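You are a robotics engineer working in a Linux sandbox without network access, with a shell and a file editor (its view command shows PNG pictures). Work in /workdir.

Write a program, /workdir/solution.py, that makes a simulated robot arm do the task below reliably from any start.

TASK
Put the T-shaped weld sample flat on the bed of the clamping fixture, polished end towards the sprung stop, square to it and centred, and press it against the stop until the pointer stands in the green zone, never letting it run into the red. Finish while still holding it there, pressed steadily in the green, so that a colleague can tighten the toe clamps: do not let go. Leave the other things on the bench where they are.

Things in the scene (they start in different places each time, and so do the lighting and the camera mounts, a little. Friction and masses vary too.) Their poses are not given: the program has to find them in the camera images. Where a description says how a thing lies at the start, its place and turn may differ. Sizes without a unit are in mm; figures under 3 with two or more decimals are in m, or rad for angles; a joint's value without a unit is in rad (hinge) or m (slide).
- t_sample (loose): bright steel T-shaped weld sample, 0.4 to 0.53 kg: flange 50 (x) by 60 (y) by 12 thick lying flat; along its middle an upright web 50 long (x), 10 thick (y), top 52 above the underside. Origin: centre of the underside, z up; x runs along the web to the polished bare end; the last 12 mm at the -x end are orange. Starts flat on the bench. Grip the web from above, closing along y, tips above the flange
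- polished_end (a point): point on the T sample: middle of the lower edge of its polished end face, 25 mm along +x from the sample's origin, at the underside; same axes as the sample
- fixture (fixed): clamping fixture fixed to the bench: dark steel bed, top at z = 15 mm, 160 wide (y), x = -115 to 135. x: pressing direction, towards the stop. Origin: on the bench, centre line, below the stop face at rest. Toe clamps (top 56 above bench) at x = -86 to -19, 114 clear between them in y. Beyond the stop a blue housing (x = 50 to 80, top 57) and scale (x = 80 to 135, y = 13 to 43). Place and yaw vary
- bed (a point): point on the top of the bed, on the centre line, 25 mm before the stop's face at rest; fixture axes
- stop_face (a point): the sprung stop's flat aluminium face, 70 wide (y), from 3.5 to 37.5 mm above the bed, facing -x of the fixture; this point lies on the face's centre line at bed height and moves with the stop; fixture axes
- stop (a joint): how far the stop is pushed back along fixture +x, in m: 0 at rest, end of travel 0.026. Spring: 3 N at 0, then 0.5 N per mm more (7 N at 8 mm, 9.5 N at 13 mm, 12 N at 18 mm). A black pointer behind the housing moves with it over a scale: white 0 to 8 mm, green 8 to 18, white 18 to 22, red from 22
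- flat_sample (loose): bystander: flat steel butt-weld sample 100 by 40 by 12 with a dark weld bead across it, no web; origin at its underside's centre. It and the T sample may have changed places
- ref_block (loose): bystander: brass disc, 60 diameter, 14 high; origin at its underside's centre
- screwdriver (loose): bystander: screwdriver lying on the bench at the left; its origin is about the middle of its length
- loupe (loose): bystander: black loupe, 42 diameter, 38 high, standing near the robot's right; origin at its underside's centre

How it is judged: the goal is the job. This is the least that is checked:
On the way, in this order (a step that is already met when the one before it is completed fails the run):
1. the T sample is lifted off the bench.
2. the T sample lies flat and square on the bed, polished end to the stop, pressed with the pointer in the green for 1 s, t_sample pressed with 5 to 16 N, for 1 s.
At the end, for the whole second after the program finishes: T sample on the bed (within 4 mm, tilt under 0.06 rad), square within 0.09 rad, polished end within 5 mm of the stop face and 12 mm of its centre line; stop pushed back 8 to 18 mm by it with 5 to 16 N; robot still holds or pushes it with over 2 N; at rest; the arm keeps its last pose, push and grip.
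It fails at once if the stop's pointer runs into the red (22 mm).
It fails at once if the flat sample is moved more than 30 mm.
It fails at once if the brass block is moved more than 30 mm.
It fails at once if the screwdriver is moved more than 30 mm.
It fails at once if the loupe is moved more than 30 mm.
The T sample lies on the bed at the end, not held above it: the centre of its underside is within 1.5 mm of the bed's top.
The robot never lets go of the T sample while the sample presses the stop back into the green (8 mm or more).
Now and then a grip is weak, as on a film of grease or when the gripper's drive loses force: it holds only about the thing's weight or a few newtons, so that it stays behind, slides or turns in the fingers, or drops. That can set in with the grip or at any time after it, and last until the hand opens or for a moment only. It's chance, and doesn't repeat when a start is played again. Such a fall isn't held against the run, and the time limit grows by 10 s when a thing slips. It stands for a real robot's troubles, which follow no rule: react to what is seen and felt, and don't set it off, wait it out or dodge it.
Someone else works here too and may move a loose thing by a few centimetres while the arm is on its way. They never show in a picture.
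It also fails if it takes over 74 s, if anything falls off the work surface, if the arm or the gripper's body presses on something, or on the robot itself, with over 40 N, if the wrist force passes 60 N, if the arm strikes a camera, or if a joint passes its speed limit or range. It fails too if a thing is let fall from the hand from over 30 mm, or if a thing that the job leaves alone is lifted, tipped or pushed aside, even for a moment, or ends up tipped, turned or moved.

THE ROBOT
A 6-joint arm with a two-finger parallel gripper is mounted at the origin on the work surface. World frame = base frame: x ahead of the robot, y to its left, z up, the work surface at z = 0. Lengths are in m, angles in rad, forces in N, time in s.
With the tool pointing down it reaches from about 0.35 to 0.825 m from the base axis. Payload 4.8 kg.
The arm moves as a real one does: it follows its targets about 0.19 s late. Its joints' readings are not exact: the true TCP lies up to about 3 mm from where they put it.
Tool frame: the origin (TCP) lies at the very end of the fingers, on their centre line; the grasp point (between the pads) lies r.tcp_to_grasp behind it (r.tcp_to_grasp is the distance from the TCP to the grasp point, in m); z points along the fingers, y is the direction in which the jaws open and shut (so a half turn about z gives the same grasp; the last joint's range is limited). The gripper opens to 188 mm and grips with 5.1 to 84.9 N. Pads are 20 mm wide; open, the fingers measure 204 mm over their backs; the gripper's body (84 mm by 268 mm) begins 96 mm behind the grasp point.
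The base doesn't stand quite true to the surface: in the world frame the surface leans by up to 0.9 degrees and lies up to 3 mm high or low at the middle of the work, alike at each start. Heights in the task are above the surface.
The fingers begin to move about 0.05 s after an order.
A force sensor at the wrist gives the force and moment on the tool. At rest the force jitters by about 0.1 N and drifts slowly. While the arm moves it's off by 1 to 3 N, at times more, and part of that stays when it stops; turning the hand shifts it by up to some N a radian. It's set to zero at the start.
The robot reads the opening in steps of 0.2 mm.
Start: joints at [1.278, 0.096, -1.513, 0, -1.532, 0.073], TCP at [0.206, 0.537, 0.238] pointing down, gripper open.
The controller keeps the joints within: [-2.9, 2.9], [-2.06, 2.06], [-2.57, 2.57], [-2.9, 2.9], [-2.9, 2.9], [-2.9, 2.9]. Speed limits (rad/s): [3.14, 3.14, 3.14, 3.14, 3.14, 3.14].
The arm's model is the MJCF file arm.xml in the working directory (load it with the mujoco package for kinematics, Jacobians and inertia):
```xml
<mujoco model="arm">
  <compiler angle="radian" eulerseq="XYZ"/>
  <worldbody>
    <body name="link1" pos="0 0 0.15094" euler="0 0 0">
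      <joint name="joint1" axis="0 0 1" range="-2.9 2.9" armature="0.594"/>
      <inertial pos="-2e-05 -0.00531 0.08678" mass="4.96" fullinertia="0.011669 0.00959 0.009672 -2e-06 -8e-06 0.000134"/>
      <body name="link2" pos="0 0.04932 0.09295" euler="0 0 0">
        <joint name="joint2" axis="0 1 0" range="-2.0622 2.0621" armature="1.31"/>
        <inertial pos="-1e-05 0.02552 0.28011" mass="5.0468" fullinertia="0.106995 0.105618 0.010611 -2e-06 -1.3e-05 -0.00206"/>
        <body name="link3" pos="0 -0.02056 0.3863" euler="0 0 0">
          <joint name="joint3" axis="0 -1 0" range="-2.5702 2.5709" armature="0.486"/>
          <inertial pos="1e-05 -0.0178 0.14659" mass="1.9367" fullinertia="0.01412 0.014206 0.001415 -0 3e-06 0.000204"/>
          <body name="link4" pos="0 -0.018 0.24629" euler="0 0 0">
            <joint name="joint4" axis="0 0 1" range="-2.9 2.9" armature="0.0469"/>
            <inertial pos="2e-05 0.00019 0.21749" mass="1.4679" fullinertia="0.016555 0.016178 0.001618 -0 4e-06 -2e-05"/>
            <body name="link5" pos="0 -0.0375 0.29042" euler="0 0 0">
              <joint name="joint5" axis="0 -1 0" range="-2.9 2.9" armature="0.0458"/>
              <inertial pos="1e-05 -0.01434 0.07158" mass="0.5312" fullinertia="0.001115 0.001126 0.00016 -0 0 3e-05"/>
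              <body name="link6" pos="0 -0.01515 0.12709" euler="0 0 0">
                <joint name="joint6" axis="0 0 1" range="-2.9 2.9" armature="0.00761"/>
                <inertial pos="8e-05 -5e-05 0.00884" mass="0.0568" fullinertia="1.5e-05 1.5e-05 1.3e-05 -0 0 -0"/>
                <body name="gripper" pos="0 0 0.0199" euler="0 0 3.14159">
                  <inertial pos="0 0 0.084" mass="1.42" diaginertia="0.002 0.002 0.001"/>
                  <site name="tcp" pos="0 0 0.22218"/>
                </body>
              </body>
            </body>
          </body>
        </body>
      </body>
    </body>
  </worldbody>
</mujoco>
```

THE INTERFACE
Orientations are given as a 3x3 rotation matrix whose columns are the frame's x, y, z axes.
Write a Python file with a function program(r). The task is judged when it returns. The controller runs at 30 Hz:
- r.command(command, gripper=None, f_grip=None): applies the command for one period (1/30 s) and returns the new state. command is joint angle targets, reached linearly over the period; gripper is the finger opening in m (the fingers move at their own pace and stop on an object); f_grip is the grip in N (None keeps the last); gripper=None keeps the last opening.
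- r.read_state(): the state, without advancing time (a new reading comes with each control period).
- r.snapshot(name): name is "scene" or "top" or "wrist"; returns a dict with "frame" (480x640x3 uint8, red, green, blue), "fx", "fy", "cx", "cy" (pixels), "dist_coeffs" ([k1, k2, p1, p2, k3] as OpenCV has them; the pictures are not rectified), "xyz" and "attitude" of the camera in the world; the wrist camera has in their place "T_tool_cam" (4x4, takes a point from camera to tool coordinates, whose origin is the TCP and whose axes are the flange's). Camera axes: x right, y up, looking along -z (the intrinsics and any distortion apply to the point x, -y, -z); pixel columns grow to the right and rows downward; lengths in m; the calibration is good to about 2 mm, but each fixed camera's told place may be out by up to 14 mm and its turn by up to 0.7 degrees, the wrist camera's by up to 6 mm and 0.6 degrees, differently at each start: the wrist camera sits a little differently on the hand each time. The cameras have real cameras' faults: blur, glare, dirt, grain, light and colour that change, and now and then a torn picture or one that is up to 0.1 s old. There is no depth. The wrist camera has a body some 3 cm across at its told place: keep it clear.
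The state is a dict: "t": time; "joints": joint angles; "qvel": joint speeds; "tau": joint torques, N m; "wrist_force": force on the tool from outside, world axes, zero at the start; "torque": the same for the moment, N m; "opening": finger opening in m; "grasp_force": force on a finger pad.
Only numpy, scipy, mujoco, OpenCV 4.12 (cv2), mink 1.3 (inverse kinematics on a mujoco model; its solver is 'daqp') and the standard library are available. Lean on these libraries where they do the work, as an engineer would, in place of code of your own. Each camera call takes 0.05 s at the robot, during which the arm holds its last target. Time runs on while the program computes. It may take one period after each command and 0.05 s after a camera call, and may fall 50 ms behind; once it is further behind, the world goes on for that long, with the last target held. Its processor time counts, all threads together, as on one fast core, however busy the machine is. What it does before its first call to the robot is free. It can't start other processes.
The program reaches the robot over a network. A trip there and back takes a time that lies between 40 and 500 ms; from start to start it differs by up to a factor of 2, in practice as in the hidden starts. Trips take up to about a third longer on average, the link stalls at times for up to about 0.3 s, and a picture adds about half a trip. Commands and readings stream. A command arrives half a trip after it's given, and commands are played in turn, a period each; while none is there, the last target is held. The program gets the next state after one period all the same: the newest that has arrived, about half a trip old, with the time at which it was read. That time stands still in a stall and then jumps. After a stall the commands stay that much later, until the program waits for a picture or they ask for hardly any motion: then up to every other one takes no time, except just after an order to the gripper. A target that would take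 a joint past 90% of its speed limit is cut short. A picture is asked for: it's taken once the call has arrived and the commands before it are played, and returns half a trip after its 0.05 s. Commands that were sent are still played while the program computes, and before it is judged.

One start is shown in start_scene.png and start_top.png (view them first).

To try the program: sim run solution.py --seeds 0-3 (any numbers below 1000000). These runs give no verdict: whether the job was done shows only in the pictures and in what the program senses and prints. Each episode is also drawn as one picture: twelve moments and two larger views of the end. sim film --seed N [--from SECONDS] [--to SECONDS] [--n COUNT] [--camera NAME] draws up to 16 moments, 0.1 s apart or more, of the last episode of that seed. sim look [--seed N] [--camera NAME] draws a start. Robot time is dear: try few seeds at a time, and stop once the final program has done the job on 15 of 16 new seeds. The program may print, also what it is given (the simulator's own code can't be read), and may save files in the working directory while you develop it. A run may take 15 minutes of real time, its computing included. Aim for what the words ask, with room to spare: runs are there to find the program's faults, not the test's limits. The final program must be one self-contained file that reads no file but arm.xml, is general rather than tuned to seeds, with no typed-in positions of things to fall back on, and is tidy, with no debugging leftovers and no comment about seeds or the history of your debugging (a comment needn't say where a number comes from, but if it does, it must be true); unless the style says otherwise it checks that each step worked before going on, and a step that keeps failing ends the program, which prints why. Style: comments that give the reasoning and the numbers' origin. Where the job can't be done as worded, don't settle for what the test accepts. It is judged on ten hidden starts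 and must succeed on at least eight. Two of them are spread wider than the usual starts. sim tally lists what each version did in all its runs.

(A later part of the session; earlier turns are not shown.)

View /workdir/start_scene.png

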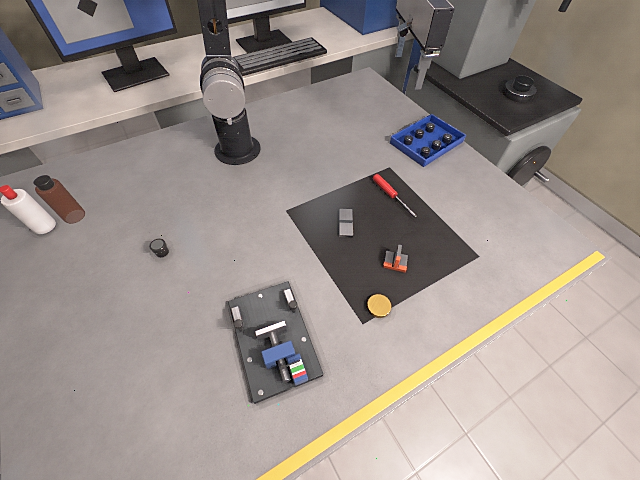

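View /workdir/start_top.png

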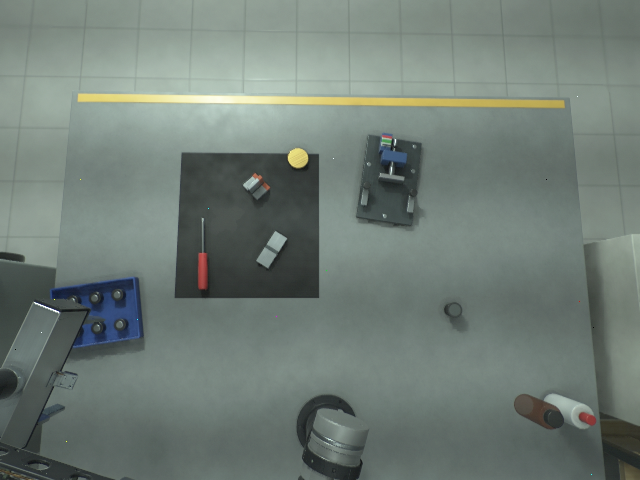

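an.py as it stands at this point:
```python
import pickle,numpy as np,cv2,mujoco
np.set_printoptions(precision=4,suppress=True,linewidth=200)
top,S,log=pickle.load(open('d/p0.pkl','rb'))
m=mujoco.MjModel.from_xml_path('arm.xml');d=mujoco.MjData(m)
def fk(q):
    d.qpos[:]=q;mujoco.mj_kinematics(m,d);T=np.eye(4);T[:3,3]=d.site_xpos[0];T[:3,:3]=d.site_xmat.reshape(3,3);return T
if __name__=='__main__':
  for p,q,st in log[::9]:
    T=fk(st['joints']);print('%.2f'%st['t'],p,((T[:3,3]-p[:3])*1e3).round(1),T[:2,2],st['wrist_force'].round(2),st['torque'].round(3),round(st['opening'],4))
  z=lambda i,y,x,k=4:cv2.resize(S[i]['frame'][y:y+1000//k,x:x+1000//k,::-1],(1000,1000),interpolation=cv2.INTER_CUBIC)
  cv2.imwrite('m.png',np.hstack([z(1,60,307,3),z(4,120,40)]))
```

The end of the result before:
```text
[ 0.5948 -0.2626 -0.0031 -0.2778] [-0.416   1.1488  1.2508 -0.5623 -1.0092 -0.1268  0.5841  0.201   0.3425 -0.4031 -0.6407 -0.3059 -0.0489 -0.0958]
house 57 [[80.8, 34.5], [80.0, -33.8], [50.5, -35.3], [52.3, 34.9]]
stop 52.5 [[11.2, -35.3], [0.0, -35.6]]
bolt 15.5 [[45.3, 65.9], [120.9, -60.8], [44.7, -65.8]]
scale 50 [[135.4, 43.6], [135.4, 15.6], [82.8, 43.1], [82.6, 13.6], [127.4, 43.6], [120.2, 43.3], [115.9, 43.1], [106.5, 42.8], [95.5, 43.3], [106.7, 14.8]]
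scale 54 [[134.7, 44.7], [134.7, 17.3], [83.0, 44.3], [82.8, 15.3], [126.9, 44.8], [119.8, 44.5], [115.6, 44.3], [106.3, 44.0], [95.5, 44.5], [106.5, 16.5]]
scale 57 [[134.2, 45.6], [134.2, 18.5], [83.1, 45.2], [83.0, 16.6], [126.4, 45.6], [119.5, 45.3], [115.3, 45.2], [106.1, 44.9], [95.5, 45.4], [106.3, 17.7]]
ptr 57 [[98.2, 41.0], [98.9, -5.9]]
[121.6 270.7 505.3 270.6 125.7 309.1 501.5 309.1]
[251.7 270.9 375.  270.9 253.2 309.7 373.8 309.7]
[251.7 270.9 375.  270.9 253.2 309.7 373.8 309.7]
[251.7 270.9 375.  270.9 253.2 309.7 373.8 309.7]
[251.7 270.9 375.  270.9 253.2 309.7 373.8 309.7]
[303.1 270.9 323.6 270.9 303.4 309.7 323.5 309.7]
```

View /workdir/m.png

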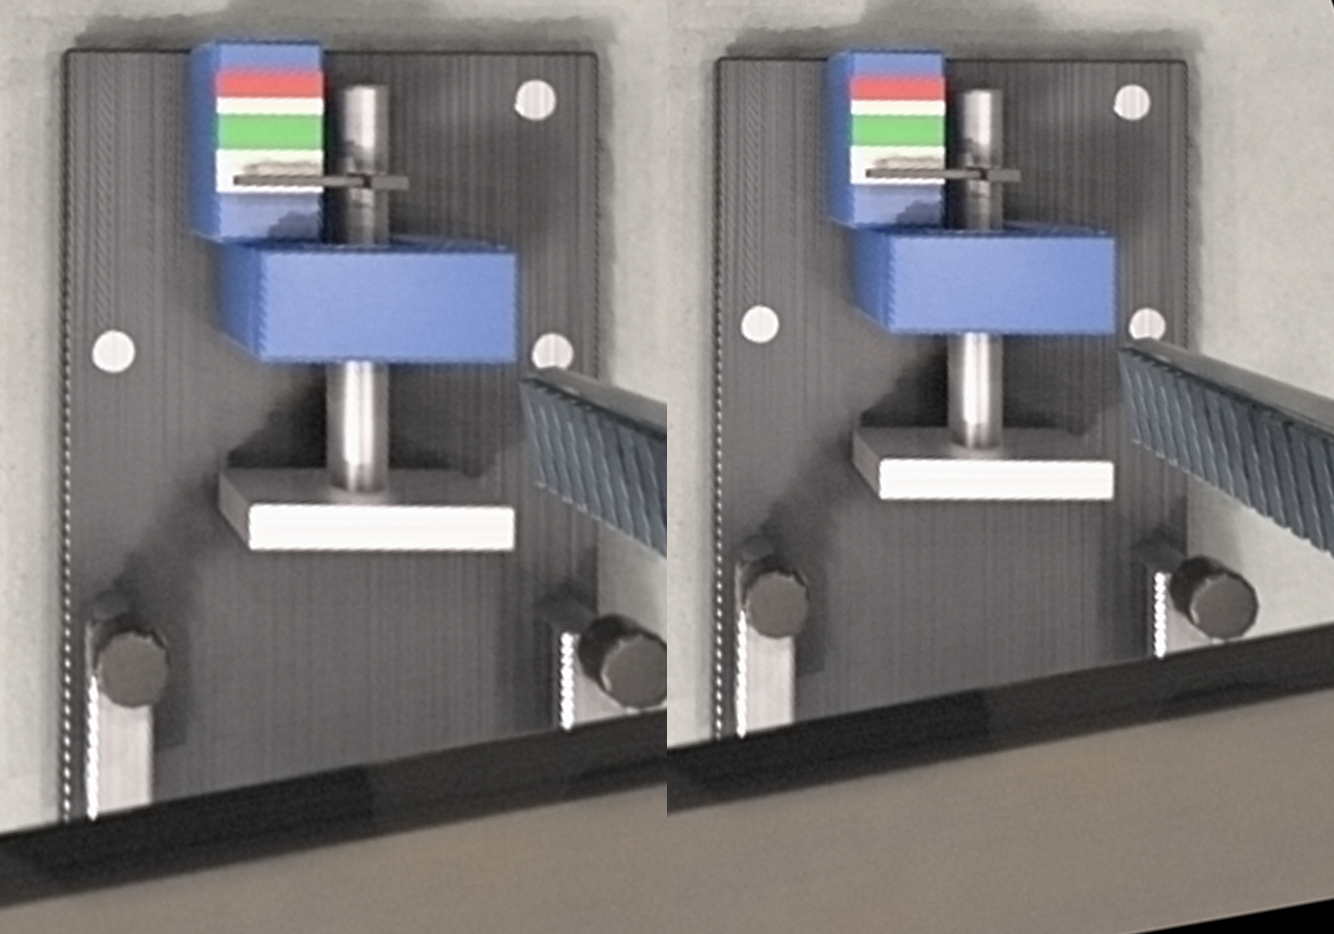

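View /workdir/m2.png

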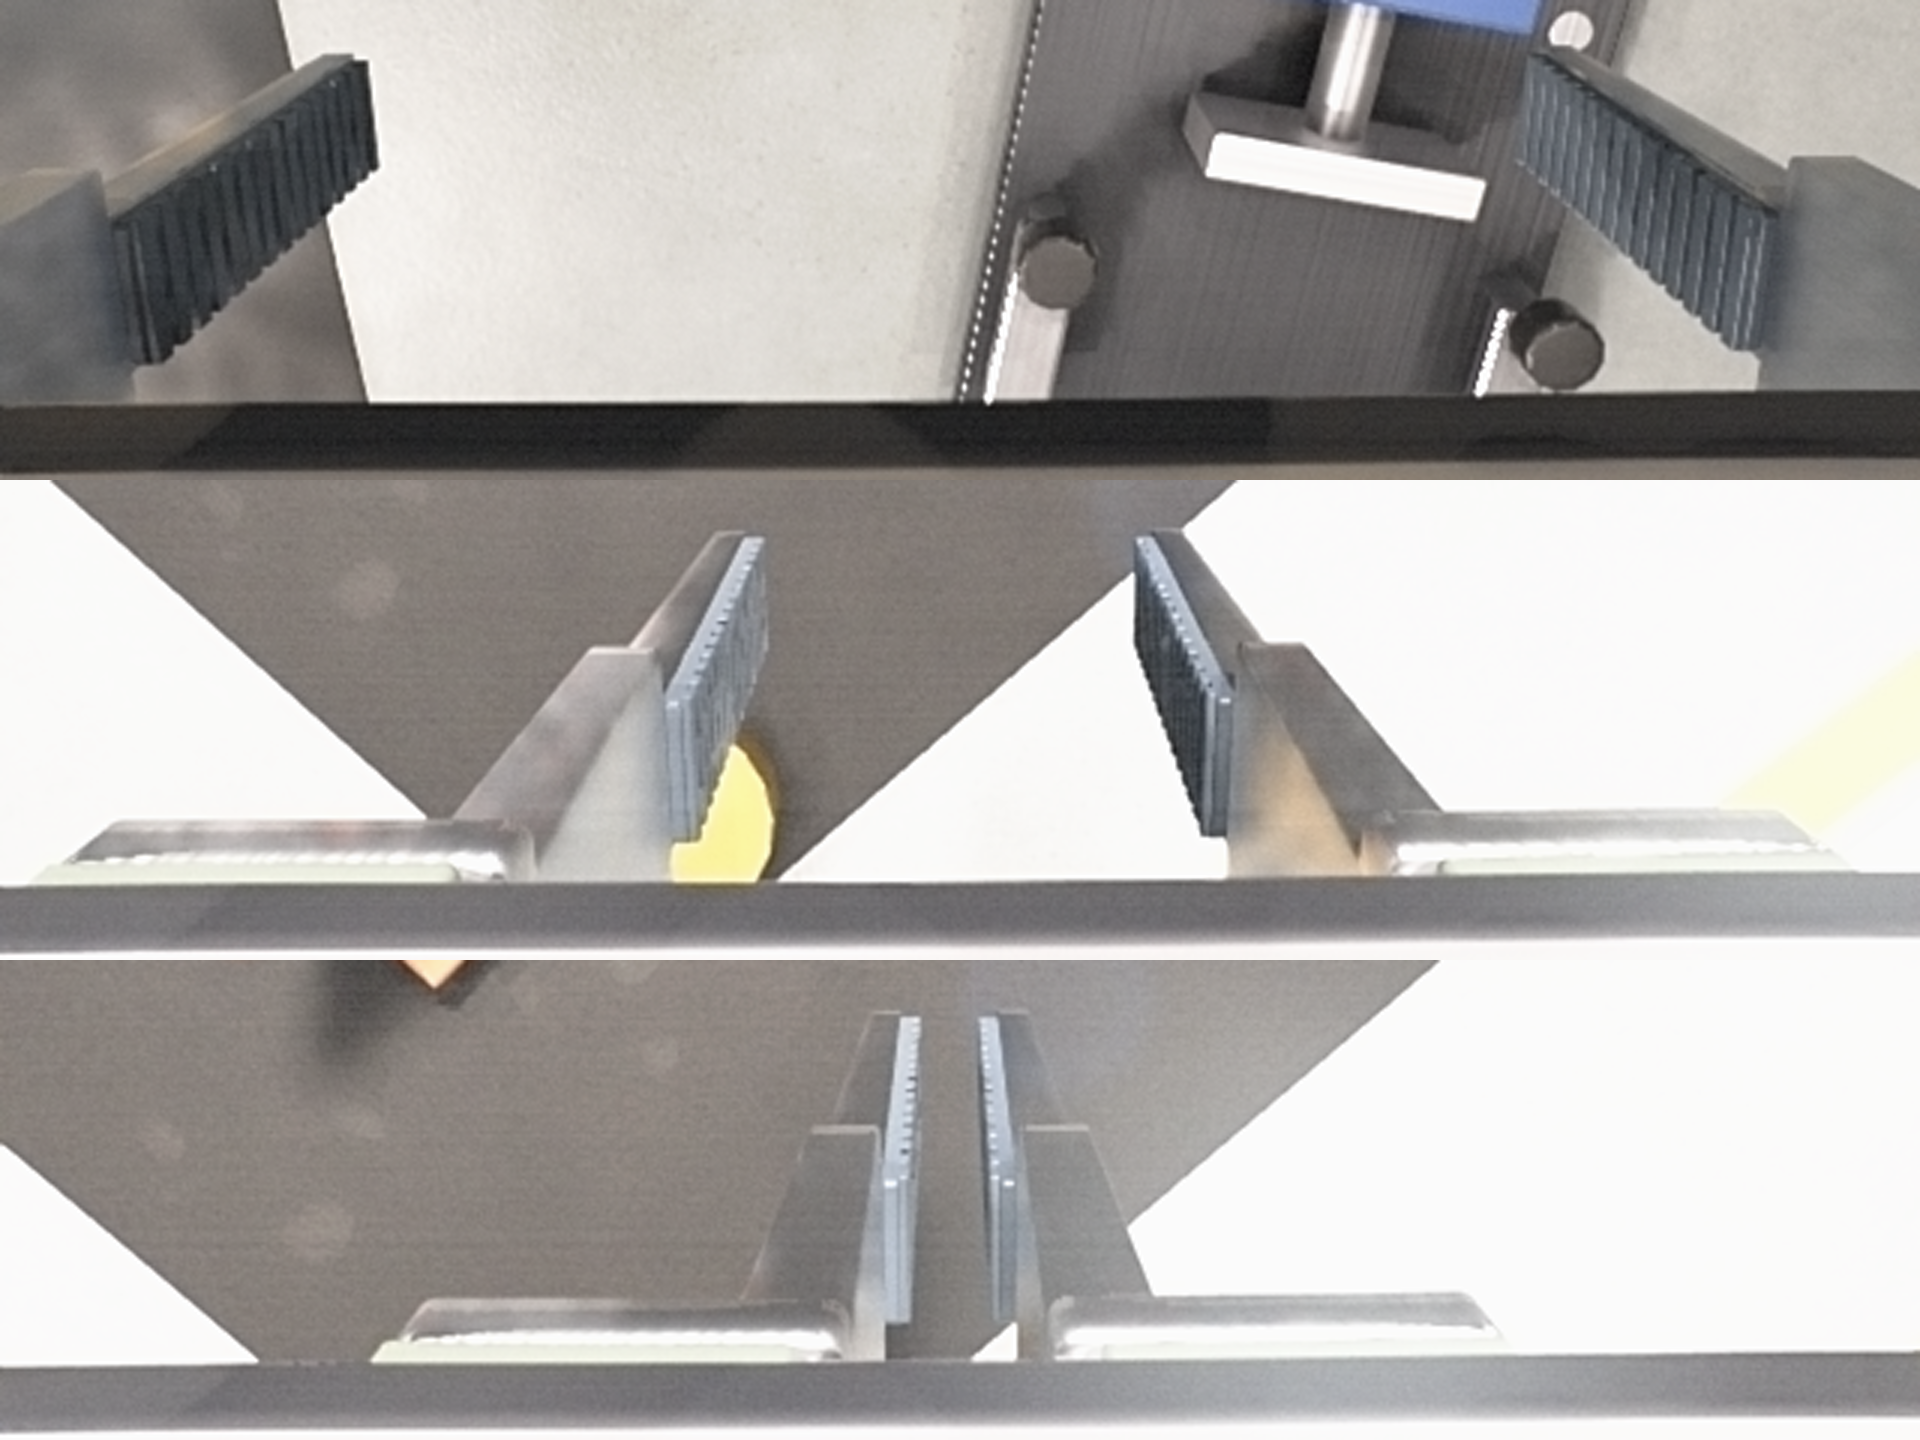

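```bash
cd /workdir; cat > vision.py <<'E'
"""Put the T sample on the fixture's bed and hold it pressed against the stop, in the green.

The fixed cameras only tell where to look. Whatever must be exact is measured by fitting
edge models to wrist pictures. Sample and fixture are measured in the same picture, so the
errors of the camera's mount and of the joints cancel. The bed is found by touch, and the
push is checked three ways: by the travel, by the force and by reading the pointer.

Lengths are in m, except in the shape tables, which are in mm as in the task.
"""
from collections import deque

import cv2
import mink
import mujoco
import numpy as np
from scipy.optimize import least_squares
from scipy.spatial.transform import Rotation

cv2.setNumThreads(1)  # the processor time of all threads counts
MM = 1e-3


# ---------------------------------------------------------------- geometry

def frame(xyz=(0, 0, 0), yaw=0.0):
    return twist([*xyz, 0, 0, yaw])


def twist(v):
    """The 4x4 pose of a translation v[:3] and a rotation vector v[3:6]."""
    pose = np.eye(4)
    pose[:3, :3] = Rotation.from_rotvec(v[3:6]).as_matrix()
    pose[:3, 3] = v[:3]
    return pose


def apply(pose, points):
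    return np.asarray(points) @ pose[:3, :3].T + pose[:3, 3]


def relative(a, b):
    """Pose b in the frame of pose a."""
    return np.linalg.solve(a, b)


def yaw_of(pose):
    return np.arctan2(pose[1, 0], pose[0, 0])


def tilt_of(pose):
    return np.arccos(np.clip(pose[2, 2], -1, 1))


def wrap(angle):
    return (angle + np.pi) % (2 * np.pi) - np.pi


def hidden(points, eye, boxes):
    """Which points have one of the axis-aligned boxes between them and the eye."""
    rays = eye - points
    rays = rays / np.linalg.norm(rays, axis=1, keepdims=True) + 1e-9
    t = (boxes[None] - points[:, None, :, None]) / rays[:, None, :, None]
    enter, leave = t.min(3).max(2), t.max(3).min(2)
    return (leave - np.maximum(enter, 0) > 0.3 * MM).any(1)


# ---------------------------------------------------------------- shapes (mm)

def outline(x, y, z):
    corners = [(x[0], y[0], z), (x[1], y[0], z), (x[1], y[1], z), (x[0], y[1], z)]
    return list(zip(corners, corners[1:] + corners[:1]))


def uprights(x, y, z):
    return [((a, b, z[0]), (a, b, z[1])) for a in x for b in y]


def patch(x, y, z, pitch):
    """A grid of points over a face or a box, each in the middle of its cell."""
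    axes = []
    for low, high in (x, y, z):
        n = max(1, round((high - low) / pitch))
        axes.append(low + (high - low) * (np.arange(n) + 0.5) / n)
    return np.stack(np.meshgrid(*axes), -1).reshape(-1, 3)


class Shape:
    """Solid boxes, points along their edges, and points with and without the thing's paint."""

    def __init__(self, boxes, edges, pitch, tint=None, painted=(), bare=()):
        self.boxes = np.array(boxes) * MM
        points, along = [], []
        for a, b in np.array(edges, float):
            length = np.linalg.norm(b - a)
            n = max(2, round(length / pitch))
            points += [a + (b - a) * (i + 0.5) / n for i in range(n)]
            along += [(b - a) / length] * n
        self.points, self.along = np.array(points) * MM, np.array(along)
        self.tint = tint
        if tint:
            self.painted, self.bare = np.vstack(painted) * MM, np.vstack(bare) * MM


def orange(rgb):
    """0 to 1. Overexposed paint turns pale yellow, so the hue is only kept off pure red
    (the screwdriver) and pure yellow. It is the shape that rules out the brass disc."""
    r, g, b = cv2.split(rgb)
    chroma = np.minimum(r - b, np.minimum(4 * (r - g), 6 * (g - b)))
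    return np.clip((chroma / (r + 40) - 0.08) / 0.2, 0, 1)


def blue(rgb):
    r, g, b = cv2.split(rgb)
    return np.clip((np.minimum(b - r, 2 * (b - g)) / (b + 40) - 0.06) / 0.14, 0, 1)


def sample_shape():
    """All sizes are the task's."""
    flange, web = ((-25, 25), (-30, 30), (0, 12)), ((-25, 25), (-5, 5), (12, 52))
    edges = outline(*flange[:2], 0) + outline(*web[:2], 52) + uprights(*flange) + uprights(*web)
    edges.append(((-13, -5, 52), (-13, 5, 52)))
    for s in (-1, 1):
        # The weld fillets cover the flange next to the web.
        edges += [((x, 10 * s, 12), (x, 30 * s, 12)) for x in (-25, -13, 25)]
        edges.append(((-25, 30 * s, 12), (25, 30 * s, 12)))

    def skin(x, pitch):
        return [patch(x, y, z, pitch) for y, z in (
            ((-30, -10), (12, 12)), ((10, 30), (12, 12)), ((-5, 5), (52, 52)))]

    around = [patch((-75, -45), (-40, 40), (0, 0), 8),
              patch((-35, 25), (42, 58), (0, 0), 8), patch((-35, 25), (-58, -42), (0, 0), 8)]
    return Shape([flange, web], edges, 2.5, orange, skin((-25, -13), 4), skin((-9, 25), 5) + around)


# The scale's height and the x of its zero were measured in wrist pictures, as were the
# stop's thickness and the housing's width. The other sizes are the task's.
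SCALE_TOP, SCALE_ZERO = 49.5, 98


def fixture_shape():
    bed = ((-115, 135), (-80, 80), (0, 15))
    stop = ((0, 10), (-35, 35), (18.5, 52.5))
    housing = ((50, 80), (-35, 35), (15, 57))
    scale = ((80, 135), (13, 43), (15, SCALE_TOP))
    clamps = [((-86, -19), y, (15, 56)) for y in ((-80, -57), (57, 80))]
    # The stop moves, so its edges are left out.
    edges = outline(*bed[:2], 15) + outline(*housing[:2], 57) + outline(*scale[:2], SCALE_TOP)[:3]
    edges += [((SCALE_ZERO + x, 13, SCALE_TOP), (SCALE_ZERO + x, 43, SCALE_TOP)) for x in (8, 18, 22)]
    painted = [patch(*housing[:2], (57, 57), 7)]
    painted += [patch(x, scale[1], (SCALE_TOP, SCALE_TOP), 7) for x in ((82, 95), (128, 135))]
    bare = [patch((0, 35), (-60, 60), (50, 50), 12), patch((95, 135), (-60, 0), (50, 50), 12),
            patch((102, 122), scale[1], (SCALE_TOP, SCALE_TOP), 7)]
    return Shape([bed, stop, housing, scale] + clamps, edges, 4, blue, painted, bare)


def hand_shape(opening):
    """The gripper in the tool frame. Beyond the pads' width and the fingers' thickness,
    which the task gives, the sizes were measured in wrist pictures."""
    h = opening / MM / 2
    boxes, edges = [((-300, 18), (-300, 300), (-107, -100))], []
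    for s in (-1, 1):
        boxes += [((-10, 10), sorted((s * h, s * (h + 8))), (-60, 0)),
                  ((-16, 16), sorted((s * (h + 3), s * (h + 13))), (-100, -60))]
        edges += [((-10, s * h, 0), (10, s * h, 0)), ((10, s * h, 0), (10, s * (h + 8), 0)),
                  ((-10, s * h, 0), (-10, s * h, -40)), ((10, s * (h + 8), 0), (10, s * (h + 8), -40))]
    return Shape(boxes, edges, 1.5)


SAMPLE, FIXTURE = sample_shape(), fixture_shape()


# ---------------------------------------------------------------- vision

def lookup(image, pixels):
    """Bilinear values at an (m, n, 2) array of pixels."""
    return cv2.remap(image, pixels.astype(np.float32), None, cv2.INTER_LINEAR,
                     borderMode=cv2.BORDER_REPLICATE)


class View:
    """One picture with its camera's pose. A wrist picture also knows where the hand is."""

    def __init__(self, shot, camera, tool=None, opening=None):
        self.camera = camera @ np.diag([1, -1, -1, 1])  # OpenCV's axes
        self.eye = camera[:3, 3]
        self.matrix = np.array([[shot["fx"], 0, shot["cx"]], [0, shot["fy"], shot["cy"]], [0, 0, 1]])
        self.distortion = np.array(shot["dist_coeffs"], float)
        self.tool = tool
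        if tool is not None:
            # A little larger, so that a finger's own edge isn't taken for a thing's.
            self.hand = hand_shape(opening).boxes + np.array([-1.5, 1.5]) * MM
        rgb = cv2.GaussianBlur(shot["frame"].astype(np.float32), (0, 0), 0.8)
        # Most of the scene is grey: its median colour is the light's.
        some = rgb[::8, ::8].reshape(-1, 3) + 1
        self.rgb = rgb / np.median(some / some.mean(1, keepdims=True), axis=0)

    def project(self, points):
        local = apply(np.linalg.inv(self.camera), points)
        return cv2.projectPoints(local, np.zeros(3), np.zeros(3), self.matrix, self.distortion)[0][:, 0]

    def on_plane(self, pixel, z):
        xy = cv2.undistortPoints(np.array([[pixel]], float), self.matrix, self.distortion)[0, 0]
        ray = self.camera[:3, :3] @ [*xy, 1]
        return self.eye + ray * (z - self.eye[2]) / ray[2]

    def visible(self, shape, pose, points, cover=None):
        """Which of a shape's points show. cover is the sample's pose, if it may be in the way."""
        world = apply(pose, points)
        pixels = self.project(world)
        shown = ((pixels > 4) & (pixels < np.array(self.rgb.shape[1::-1]) - 5)).all(1)
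        solids = [(pose, shape.boxes)]
        if self.tool is not None:
            solids.append((self.tool, self.hand))
        if cover is not None:
            solids.append((cover, SAMPLE.boxes + np.array([-3, 3]) * MM))
        for place, boxes in solids:
            inverse = np.linalg.inv(place)
            shown &= ~hidden(apply(inverse, world), apply(inverse, self.eye), boxes)
        return shown

    def edges(self, shape, pose, cover=None):
        """The visible edge points, their pixels, and their normals in the picture."""
        shown = self.visible(shape, pose, shape.points, cover)
        pixels = self.project(apply(pose, shape.points))
        along = self.project(apply(pose, shape.points + MM * shape.along)) - pixels
        length = np.linalg.norm(along, axis=1)
        shown &= length > 0.2 * length.max()  # an edge seen end on tells nothing
        normals = along[shown, ::-1] * [1, -1] / length[shown, None]
        return shape.points[shown], pixels[shown], normals

    def search(self, shape, z, plausible):
        """Rough poses of an upright shape standing at height z, as (score, pose), best first.

        Around each blob of the shape's paint every yaw is tried. The score, at most 1, is
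        the paint's contrast times the agreement of the edges' directions. Brightness isn't
        used: glare can make dark steel look white.
        """
        tint = shape.tint(self.rgb)
        per_mm = self.matrix[0, 0] * MM / (self.eye[2] - z)
        gx, gy = (cv2.Sobel(self.rgb, cv2.CV_32F, *d, scale=1 / 8) for d in ((1, 0), (0, 1)))
        xx, yy, xy = (cv2.GaussianBlur(cv2.cvtColor(m, cv2.COLOR_RGB2GRAY), (0, 0), max(0.6, per_mm))
                      for m in (gx * gx, gy * gy, gx * gy))
        # Cosine and sine of twice the gradient's angle, fading below 3 grey levels a pixel.
        direction = np.dstack([xx - yy, 2 * xy]) / (xx + yy + 3 ** 2)[..., None]
        steps = np.arange(-12, 12.1, 2) * per_mm
        shifts = np.stack(np.meshgrid(steps, steps), -1).reshape(-1, 1, 2)

        mask = (cv2.blur(tint, (3, 3)) > 0.4).astype(np.uint8)
        gap = 2 * round(10 * per_mm) + 1  # joins the patches of one thing
        count, labels = cv2.connectedComponents(cv2.dilate(mask, np.ones((gap, gap), np.uint8)))
        rows, columns = np.nonzero(mask)
        middle = shape.painted.mean(0)
        found = []
        for label in range(1, count):
            own = labels[rows, columns] == label
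            centre = np.array([columns[own].mean(), rows[own].mean()])
            spot = self.on_plane(centre, z + middle[2])
            if not (80 < own.sum() / per_mm ** 2 < 16000 and plausible(spot)):
                continue
            for yaw in np.radians(np.arange(0, 360, 6)):
                pose = frame(spot, yaw) @ frame(-middle)
                _, pixels, normals = self.edges(shape, pose)
                paint, bare = (self.project(apply(pose, p))[self.visible(shape, pose, p)]
                               for p in (shape.painted, shape.bare))
                if min(len(pixels), len(paint), len(bare)) < 5:
                    continue
                contrast = lookup(tint, paint + shifts).mean(1) - 2 * lookup(tint, bare + shifts).mean(1)
                nx, ny = normals.T
                agreement = lookup(direction, pixels + shifts) * np.c_[nx * nx - ny * ny, 2 * nx * ny]
                scores = np.maximum(contrast, 0) * agreement.sum(2).mean(1)
                best = self.on_plane(centre + shifts[scores.argmax(), 0], spot[2])
                found.append((scores.max(), frame(best, yaw) @ frame(-middle)))
        return sorted(found, key=lambda item: -item[0])

    def nearest_edges(self, pixels, normals, reach):
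        """Along each normal: how far off the best edge is (pixels), and its weight (0 to 1)."""
        offsets = np.arange(-reach - 1, reach + 1.1, 0.5)
        line = pixels[:, None] + offsets[None, :, None] * normals[:, None]
        beside = normals[:, None, ::-1] * [1, -1]
        profile = np.mean([lookup(self.rgb, line + k * beside) for k in (-1.5, 0, 1.5)], axis=0)
        slope = np.linalg.norm(profile[:, 1:] - profile[:, :-1], axis=2)
        slope = slope[:, 1:] + slope[:, :-1]
        before, here, after, offsets = slope[:, :-2], slope[:, 1:-1], slope[:, 2:], offsets[2:-2]
        weight = here ** 2 / (here ** 2 + 8 ** 2) * ((here >= before) & (here > after))
        best = (weight * here ** 0.25 * np.exp(-(offsets / reach) ** 2)).argmax(1)
        a, b, c, w = (m[np.arange(len(best)), best] for m in (before, here, after, weight))
        return offsets[best] + 0.25 * np.clip((c - a) / (2 * b - a - c + 1e-6), -1, 1), w

    def refine(self, shape, guess, spread, cover=None, reaches=(7, 5, 3, 2, 2)):
        """Fit the shape's edges to the picture's. spread is how far the guess may be out along
        and about its own axes. Returns the pose and the share of its edges that were found."""
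        x, support = np.zeros(6), 0.0
        for reach in reaches:
            points, pixels, normals = self.edges(shape, guess @ twist(x * spread), cover)
            if len(points) < 20:
                return guess, 0.0
            offset, weight = self.nearest_edges(pixels, normals, reach)

            def misses(v):
                moved = self.project(apply(guess @ twist(v * spread), points)) - pixels
                return (moved * normals).sum(1) - offset

            def residuals(v):
                scale = reach / 3  # Cauchy's loss on the edges, a plain square on the guess
                miss = misses(v) / scale
                return np.r_[np.sign(miss) * np.sqrt(weight * np.log1p(miss ** 2)), v]

            x = least_squares(residuals, x, method="lm", xtol=1e-3, ftol=1e-3).x
            support = np.mean(weight * (np.abs(misses(x)) < 1.5))
        return guess @ twist(x * spread), support
E
cat > dbg.py <<'E'
import cv2,numpy as np
def overlay(V,v,shape,pose,size=380,pad=15,txt='',cover=None):
    pts,px,n=v.edges(shape,pose,cover)
    if len(px)==0: px=np.array([[0,0],[640,480.]])
    c=(px.min(0)+px.max(0))/2;h=(px.max(0)-px.min(0)).max()/2+pad;k=size/2/h
    A=np.array([[k,0,size/2-k*c[0]],[0,k,size/2-k*c[1]]])
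    im=cv2.warpAffine(np.clip(v.rgb,0,255).astype('u1')[...,::-1].copy(),A,(size,size),flags=cv2.INTER_CUBIC)
    for p in px@A[:,:2].T+A[:,2]: cv2.circle(im,tuple(p.round().astype(int).tolist()),1,(255,0,255),-1)
    cv2.putText(im,txt,(3,14),0,.45,(0,200,0),1);return im
def sheet(I,n,f='m.png'):
    I=I+[I[0]*0]*(-len(I)%n);cv2.imwrite(f,np.vstack([np.hstack(I[i:i+n]) for i in range(0,len(I),n)]))
E
cat > t1.py <<'E'
from an import *
import vision as V,time
from dbg import *
cam=np.eye(4);cam[:3,:3]=top['attitude'];cam[:3,3]=top['xyz']
I=[]
ok=lambda p:.3<np.hypot(*p[:2])<.95 and p[0]>.2
for i in range(25):
    s=dict(top,frame=cv2.imread(f'tops/{i}.png')[...,::-1]);v=V.View(s,cam)
    for sh in (V.SAMPLE,V.FIXTURE):
        t=time.time();f=v.search(sh,0,ok);t=time.time()-t
        sc,p=f[0]
        o=[a for a,b in f if np.linalg.norm(b[:3,3]-p[:3,3])>(.06 if sh is V.SAMPLE else .17)]+[0]
        o2=[a for a,b in f if abs(V.wrap(V.yaw_of(b)-V.yaw_of(p)))>.5]+[0]
        print(i,'%.2f other %.2f yaw %.2f t %.2f'%(sc,o[0],o2[0],t),p[:2,3],end=' | ')
        I.append(overlay(V,v,sh,p,190,8,f'{i} {sc:.2f}'))
    print()
sheet(I,10)
I=[]
for i,s in enumerate(S):
    T=fk(s['st']['joints']);o=s['st']['opening']
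    v=V.View(s,s['T_tool_cam']);h=V.hand_shape(o)
    p,q=v.refine(h,np.eye(4),np.array([.005]*3+[1e-6]*3),reaches=(16,12,8,5,3,2));print('hand',p[:3,3],q);I.append(overlay(V,v,h,p,480))
    v=V.View(s,T@s['T_tool_cam'],T,o);sh=V.FIXTURE if i<3 else V.SAMPLE
    t=time.time();f=v.search(sh,0,ok);t1=time.time();p,q=v.refine(sh,f[0][1],np.array([.01,.01,.006,.01,.01,.1]));print(f[0][0],p[:3,3],V.yaw_of(p),p[:2,2],q,t1-t,time.time()-t1)
    I.append(overlay(V,v,sh,p,480))
sheet(I,4,'m2.png')
E
python t1.py
```

View /workdir/m.png

View /workdir/m2.png

```text
0 0.42 other 0.15 yaw 0.15 t 0.47 [0.688  0.2059] | 0 0.59 other 0.00 yaw 0.31 t 0.61 [ 0.6881 -0.1664] | 
1 0.56 other 0.13 yaw 0.13 t 0.50 [0.6405 0.2294] | 1 0.65 other 0.00 yaw 0.16 t 0.31 [ 0.5783 -0.2342] | 
2 0.45 other 0.10 yaw 0.13 t 0.51 [0.5459 0.3034] | 2 0.53 other 0.00 yaw 0.25 t 0.61 [ 0.6478 -0.1725] | 
3 0.04 other 0.00 yaw 0.03 t 0.26 [0.7614 0.0854] | 3 0.73 other 0.00 yaw 0.28 t 0.30 [ 0.6117 -0.1461] | 
4 0.59 other 0.16 yaw 0.16 t 0.50 [0.5615 0.1874] | 4 0.67 other 0.00 yaw 0.31 t 0.31 [ 0.5979 -0.2634] | 
5 0.53 other 0.16 yaw 0.16 t 0.95 [0.4946 0.0095] | 5 0.74 other 0.06 yaw 0.26 t 0.44 [ 0.6007 -0.2188] | 
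6 0.65 other 0.07 yaw 0.18 t 0.56 [0.4289 0.1282] | 6 0.68 other 0.01 yaw 0.28 t 0.43 [ 0.57   -0.1945] | 
7 0.60 other 0.06 yaw 0.22 t 0.35 [0.6328 0.1123] | 7 0.70 other 0.01 yaw 0.32 t 0.51 [ 0.522  -0.1127] | 
8 0.52 other 0.09 yaw 0.11 t 0.42 [0.5349 0.2248] | 8 0.60 other 0.00 yaw 0.34 t 0.22 [ 0.6836 -0.0682] | 
9 0.48 other 0.15 yaw 0.15 t 0.61 [0.4293 0.1802] | 9 0.25 other 0.01 yaw 0.22 t 0.85 [ 0.5142 -0.106 ] | 
10 0.53 other 0.12 yaw 0.18 t 0.36 [0.5868 0.3223] | 10 0.68 other 0.00 yaw 0.26 t 0.22 [ 0.5696 -0.3026] | 
11 0.52 other 0.07 yaw 0.10 t 0.34 [0.5363 0.1244] | 11 0.69 other 0.02 yaw 0.32 t 0.62 [ 0.5983 -0.2689] | 
12 0.65 other 0.14 yaw 0.14 t 0.36 [0.5516 0.2897] | 12 0.68 other 0.00 yaw 0.38 t 0.45 [ 0.6718 -0.2139] | 
13 0.51 other 0.14 yaw 0.14 t 0.56 [0.6512 0.1194] | 13 0.61 other 0.00 yaw 0.21 t 0.29 [ 0.5786 -0.2508] | 
14 0.50 other 0.09 yaw 0.14 t 0.46 [0.5911 0.2014] | 14 0.56 other 0.00 yaw 0.27 t 0.43 [ 0.6924 -0.1081] | 
15 0.68 other 0.07 yaw 0.14 t 0.34 [0.4361 0.0902] | 15 0.24 other 0.00 yaw 0.08 t 0.22 [ 0.5692 -0.2718] | 
16 0.57 other 0.07 yaw 0.14 t 0.54 [0.483  0.2522] | 16 0.68 other 0.00 yaw 0.35 t 0.23 [ 0.6546 -0.2936] | 
17 0.68 other 0.09 yaw 0.10 t 0.35 [0.4211 0.2266] | 17 0.77 other 0.00 yaw 0.30 t 0.24 [ 0.5512 -0.2152] | 
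18 0.67 other 0.10 yaw 0.14 t 0.37 [0.5123 0.0931] | 18 0.56 other 0.00 yaw 0.32 t 0.45 [ 0.5756 -0.0862] | 
19 0.68 other 0.08 yaw 0.11 t 0.36 [0.4493 0.1962] | 19 0.59 other 0.01 yaw 0.35 t 0.48 [ 0.6577 -0.0395] | 
20 0.71 other 0.16 yaw 0.16 t 0.34 [0.4953 0.1638] | 20 0.69 other 0.00 yaw 0.29 t 0.22 [ 0.646  -0.2578] | 
21 0.62 other 0.07 yaw 0.10 t 0.36 [0.5035 0.1781] | 21 0.67 other 0.00 yaw 0.28 t 0.22 [ 0.5722 -0.2331] | 
22 0.63 other 0.14 yaw 0.14 t 0.35 [0.4718 0.1689] | 22 0.59 other 0.00 yaw 0.24 t 0.25 [ 0.4907 -0.1992] | 
23 0.56 other 0.10 yaw 0.10 t 0.45 [0.5795 0.1091] | 23 0.32 other 0.00 yaw 0.16 t 0.31 [ 0.6669 -0.1855] | 
24 0.58 other 0.08 yaw 0.11 t 0.48 [0.6527 0.1472] | 24 0.69 other 0.00 yaw 0.25 t 0.30 [ 0.5264 -0.1699] | 
hand [-0.0016  0.0017 -0.0041] 0.77442837
0.6858332746934485 [ 0.594  -0.2599 -0.0003] -0.2874100415161165 [0.0238 0.0135] 0.7875947 0.5946292877197266 0.04420900344848633
hand [-0.0021  0.0013 -0.0026] 0.7694322
0.6436218273783983 [ 0.5955 -0.2604 -0.0004] -0.2789147021810579 [0.0042 0.0076] 0.79056156 0.31656861305236816 0.03257465362548828
hand [-0.0019  0.0013 -0.0021] 0.79483914
0.5647778200233751 [ 0.5958 -0.2615 -0.0019] -0.2849037123353976 [-0.0069  0.0093] 0.6946905 0.5560104846954346 0.04423260688781738
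hand [-0.0016  0.0017 -0.0026] 0.8272111
0.31841334985602004 [ 0.5837  0.1416 -0.0002] 1.606341933813135 [0.0124 0.033 ] 0.7821726 0.3731660842895508 0.03560519218444824
hand [-0.0019  0.0016 -0.0027] 0.8517501
0.21221214943555852 [0.5858 0.1449 0.0062] 1.6030898586005176 [0.0079 0.0235] 0.7700464 0.2405250072479248 0.027987003326416016
hand [-0.      0.002  -0.0107] 0.58972734
0.2476470942896903 [0.5857 0.1449 0.0059] 1.6043381301648914 [0.0084 0.0198] 0.7360025 0.24303126335144043 0.02951502799987793
```

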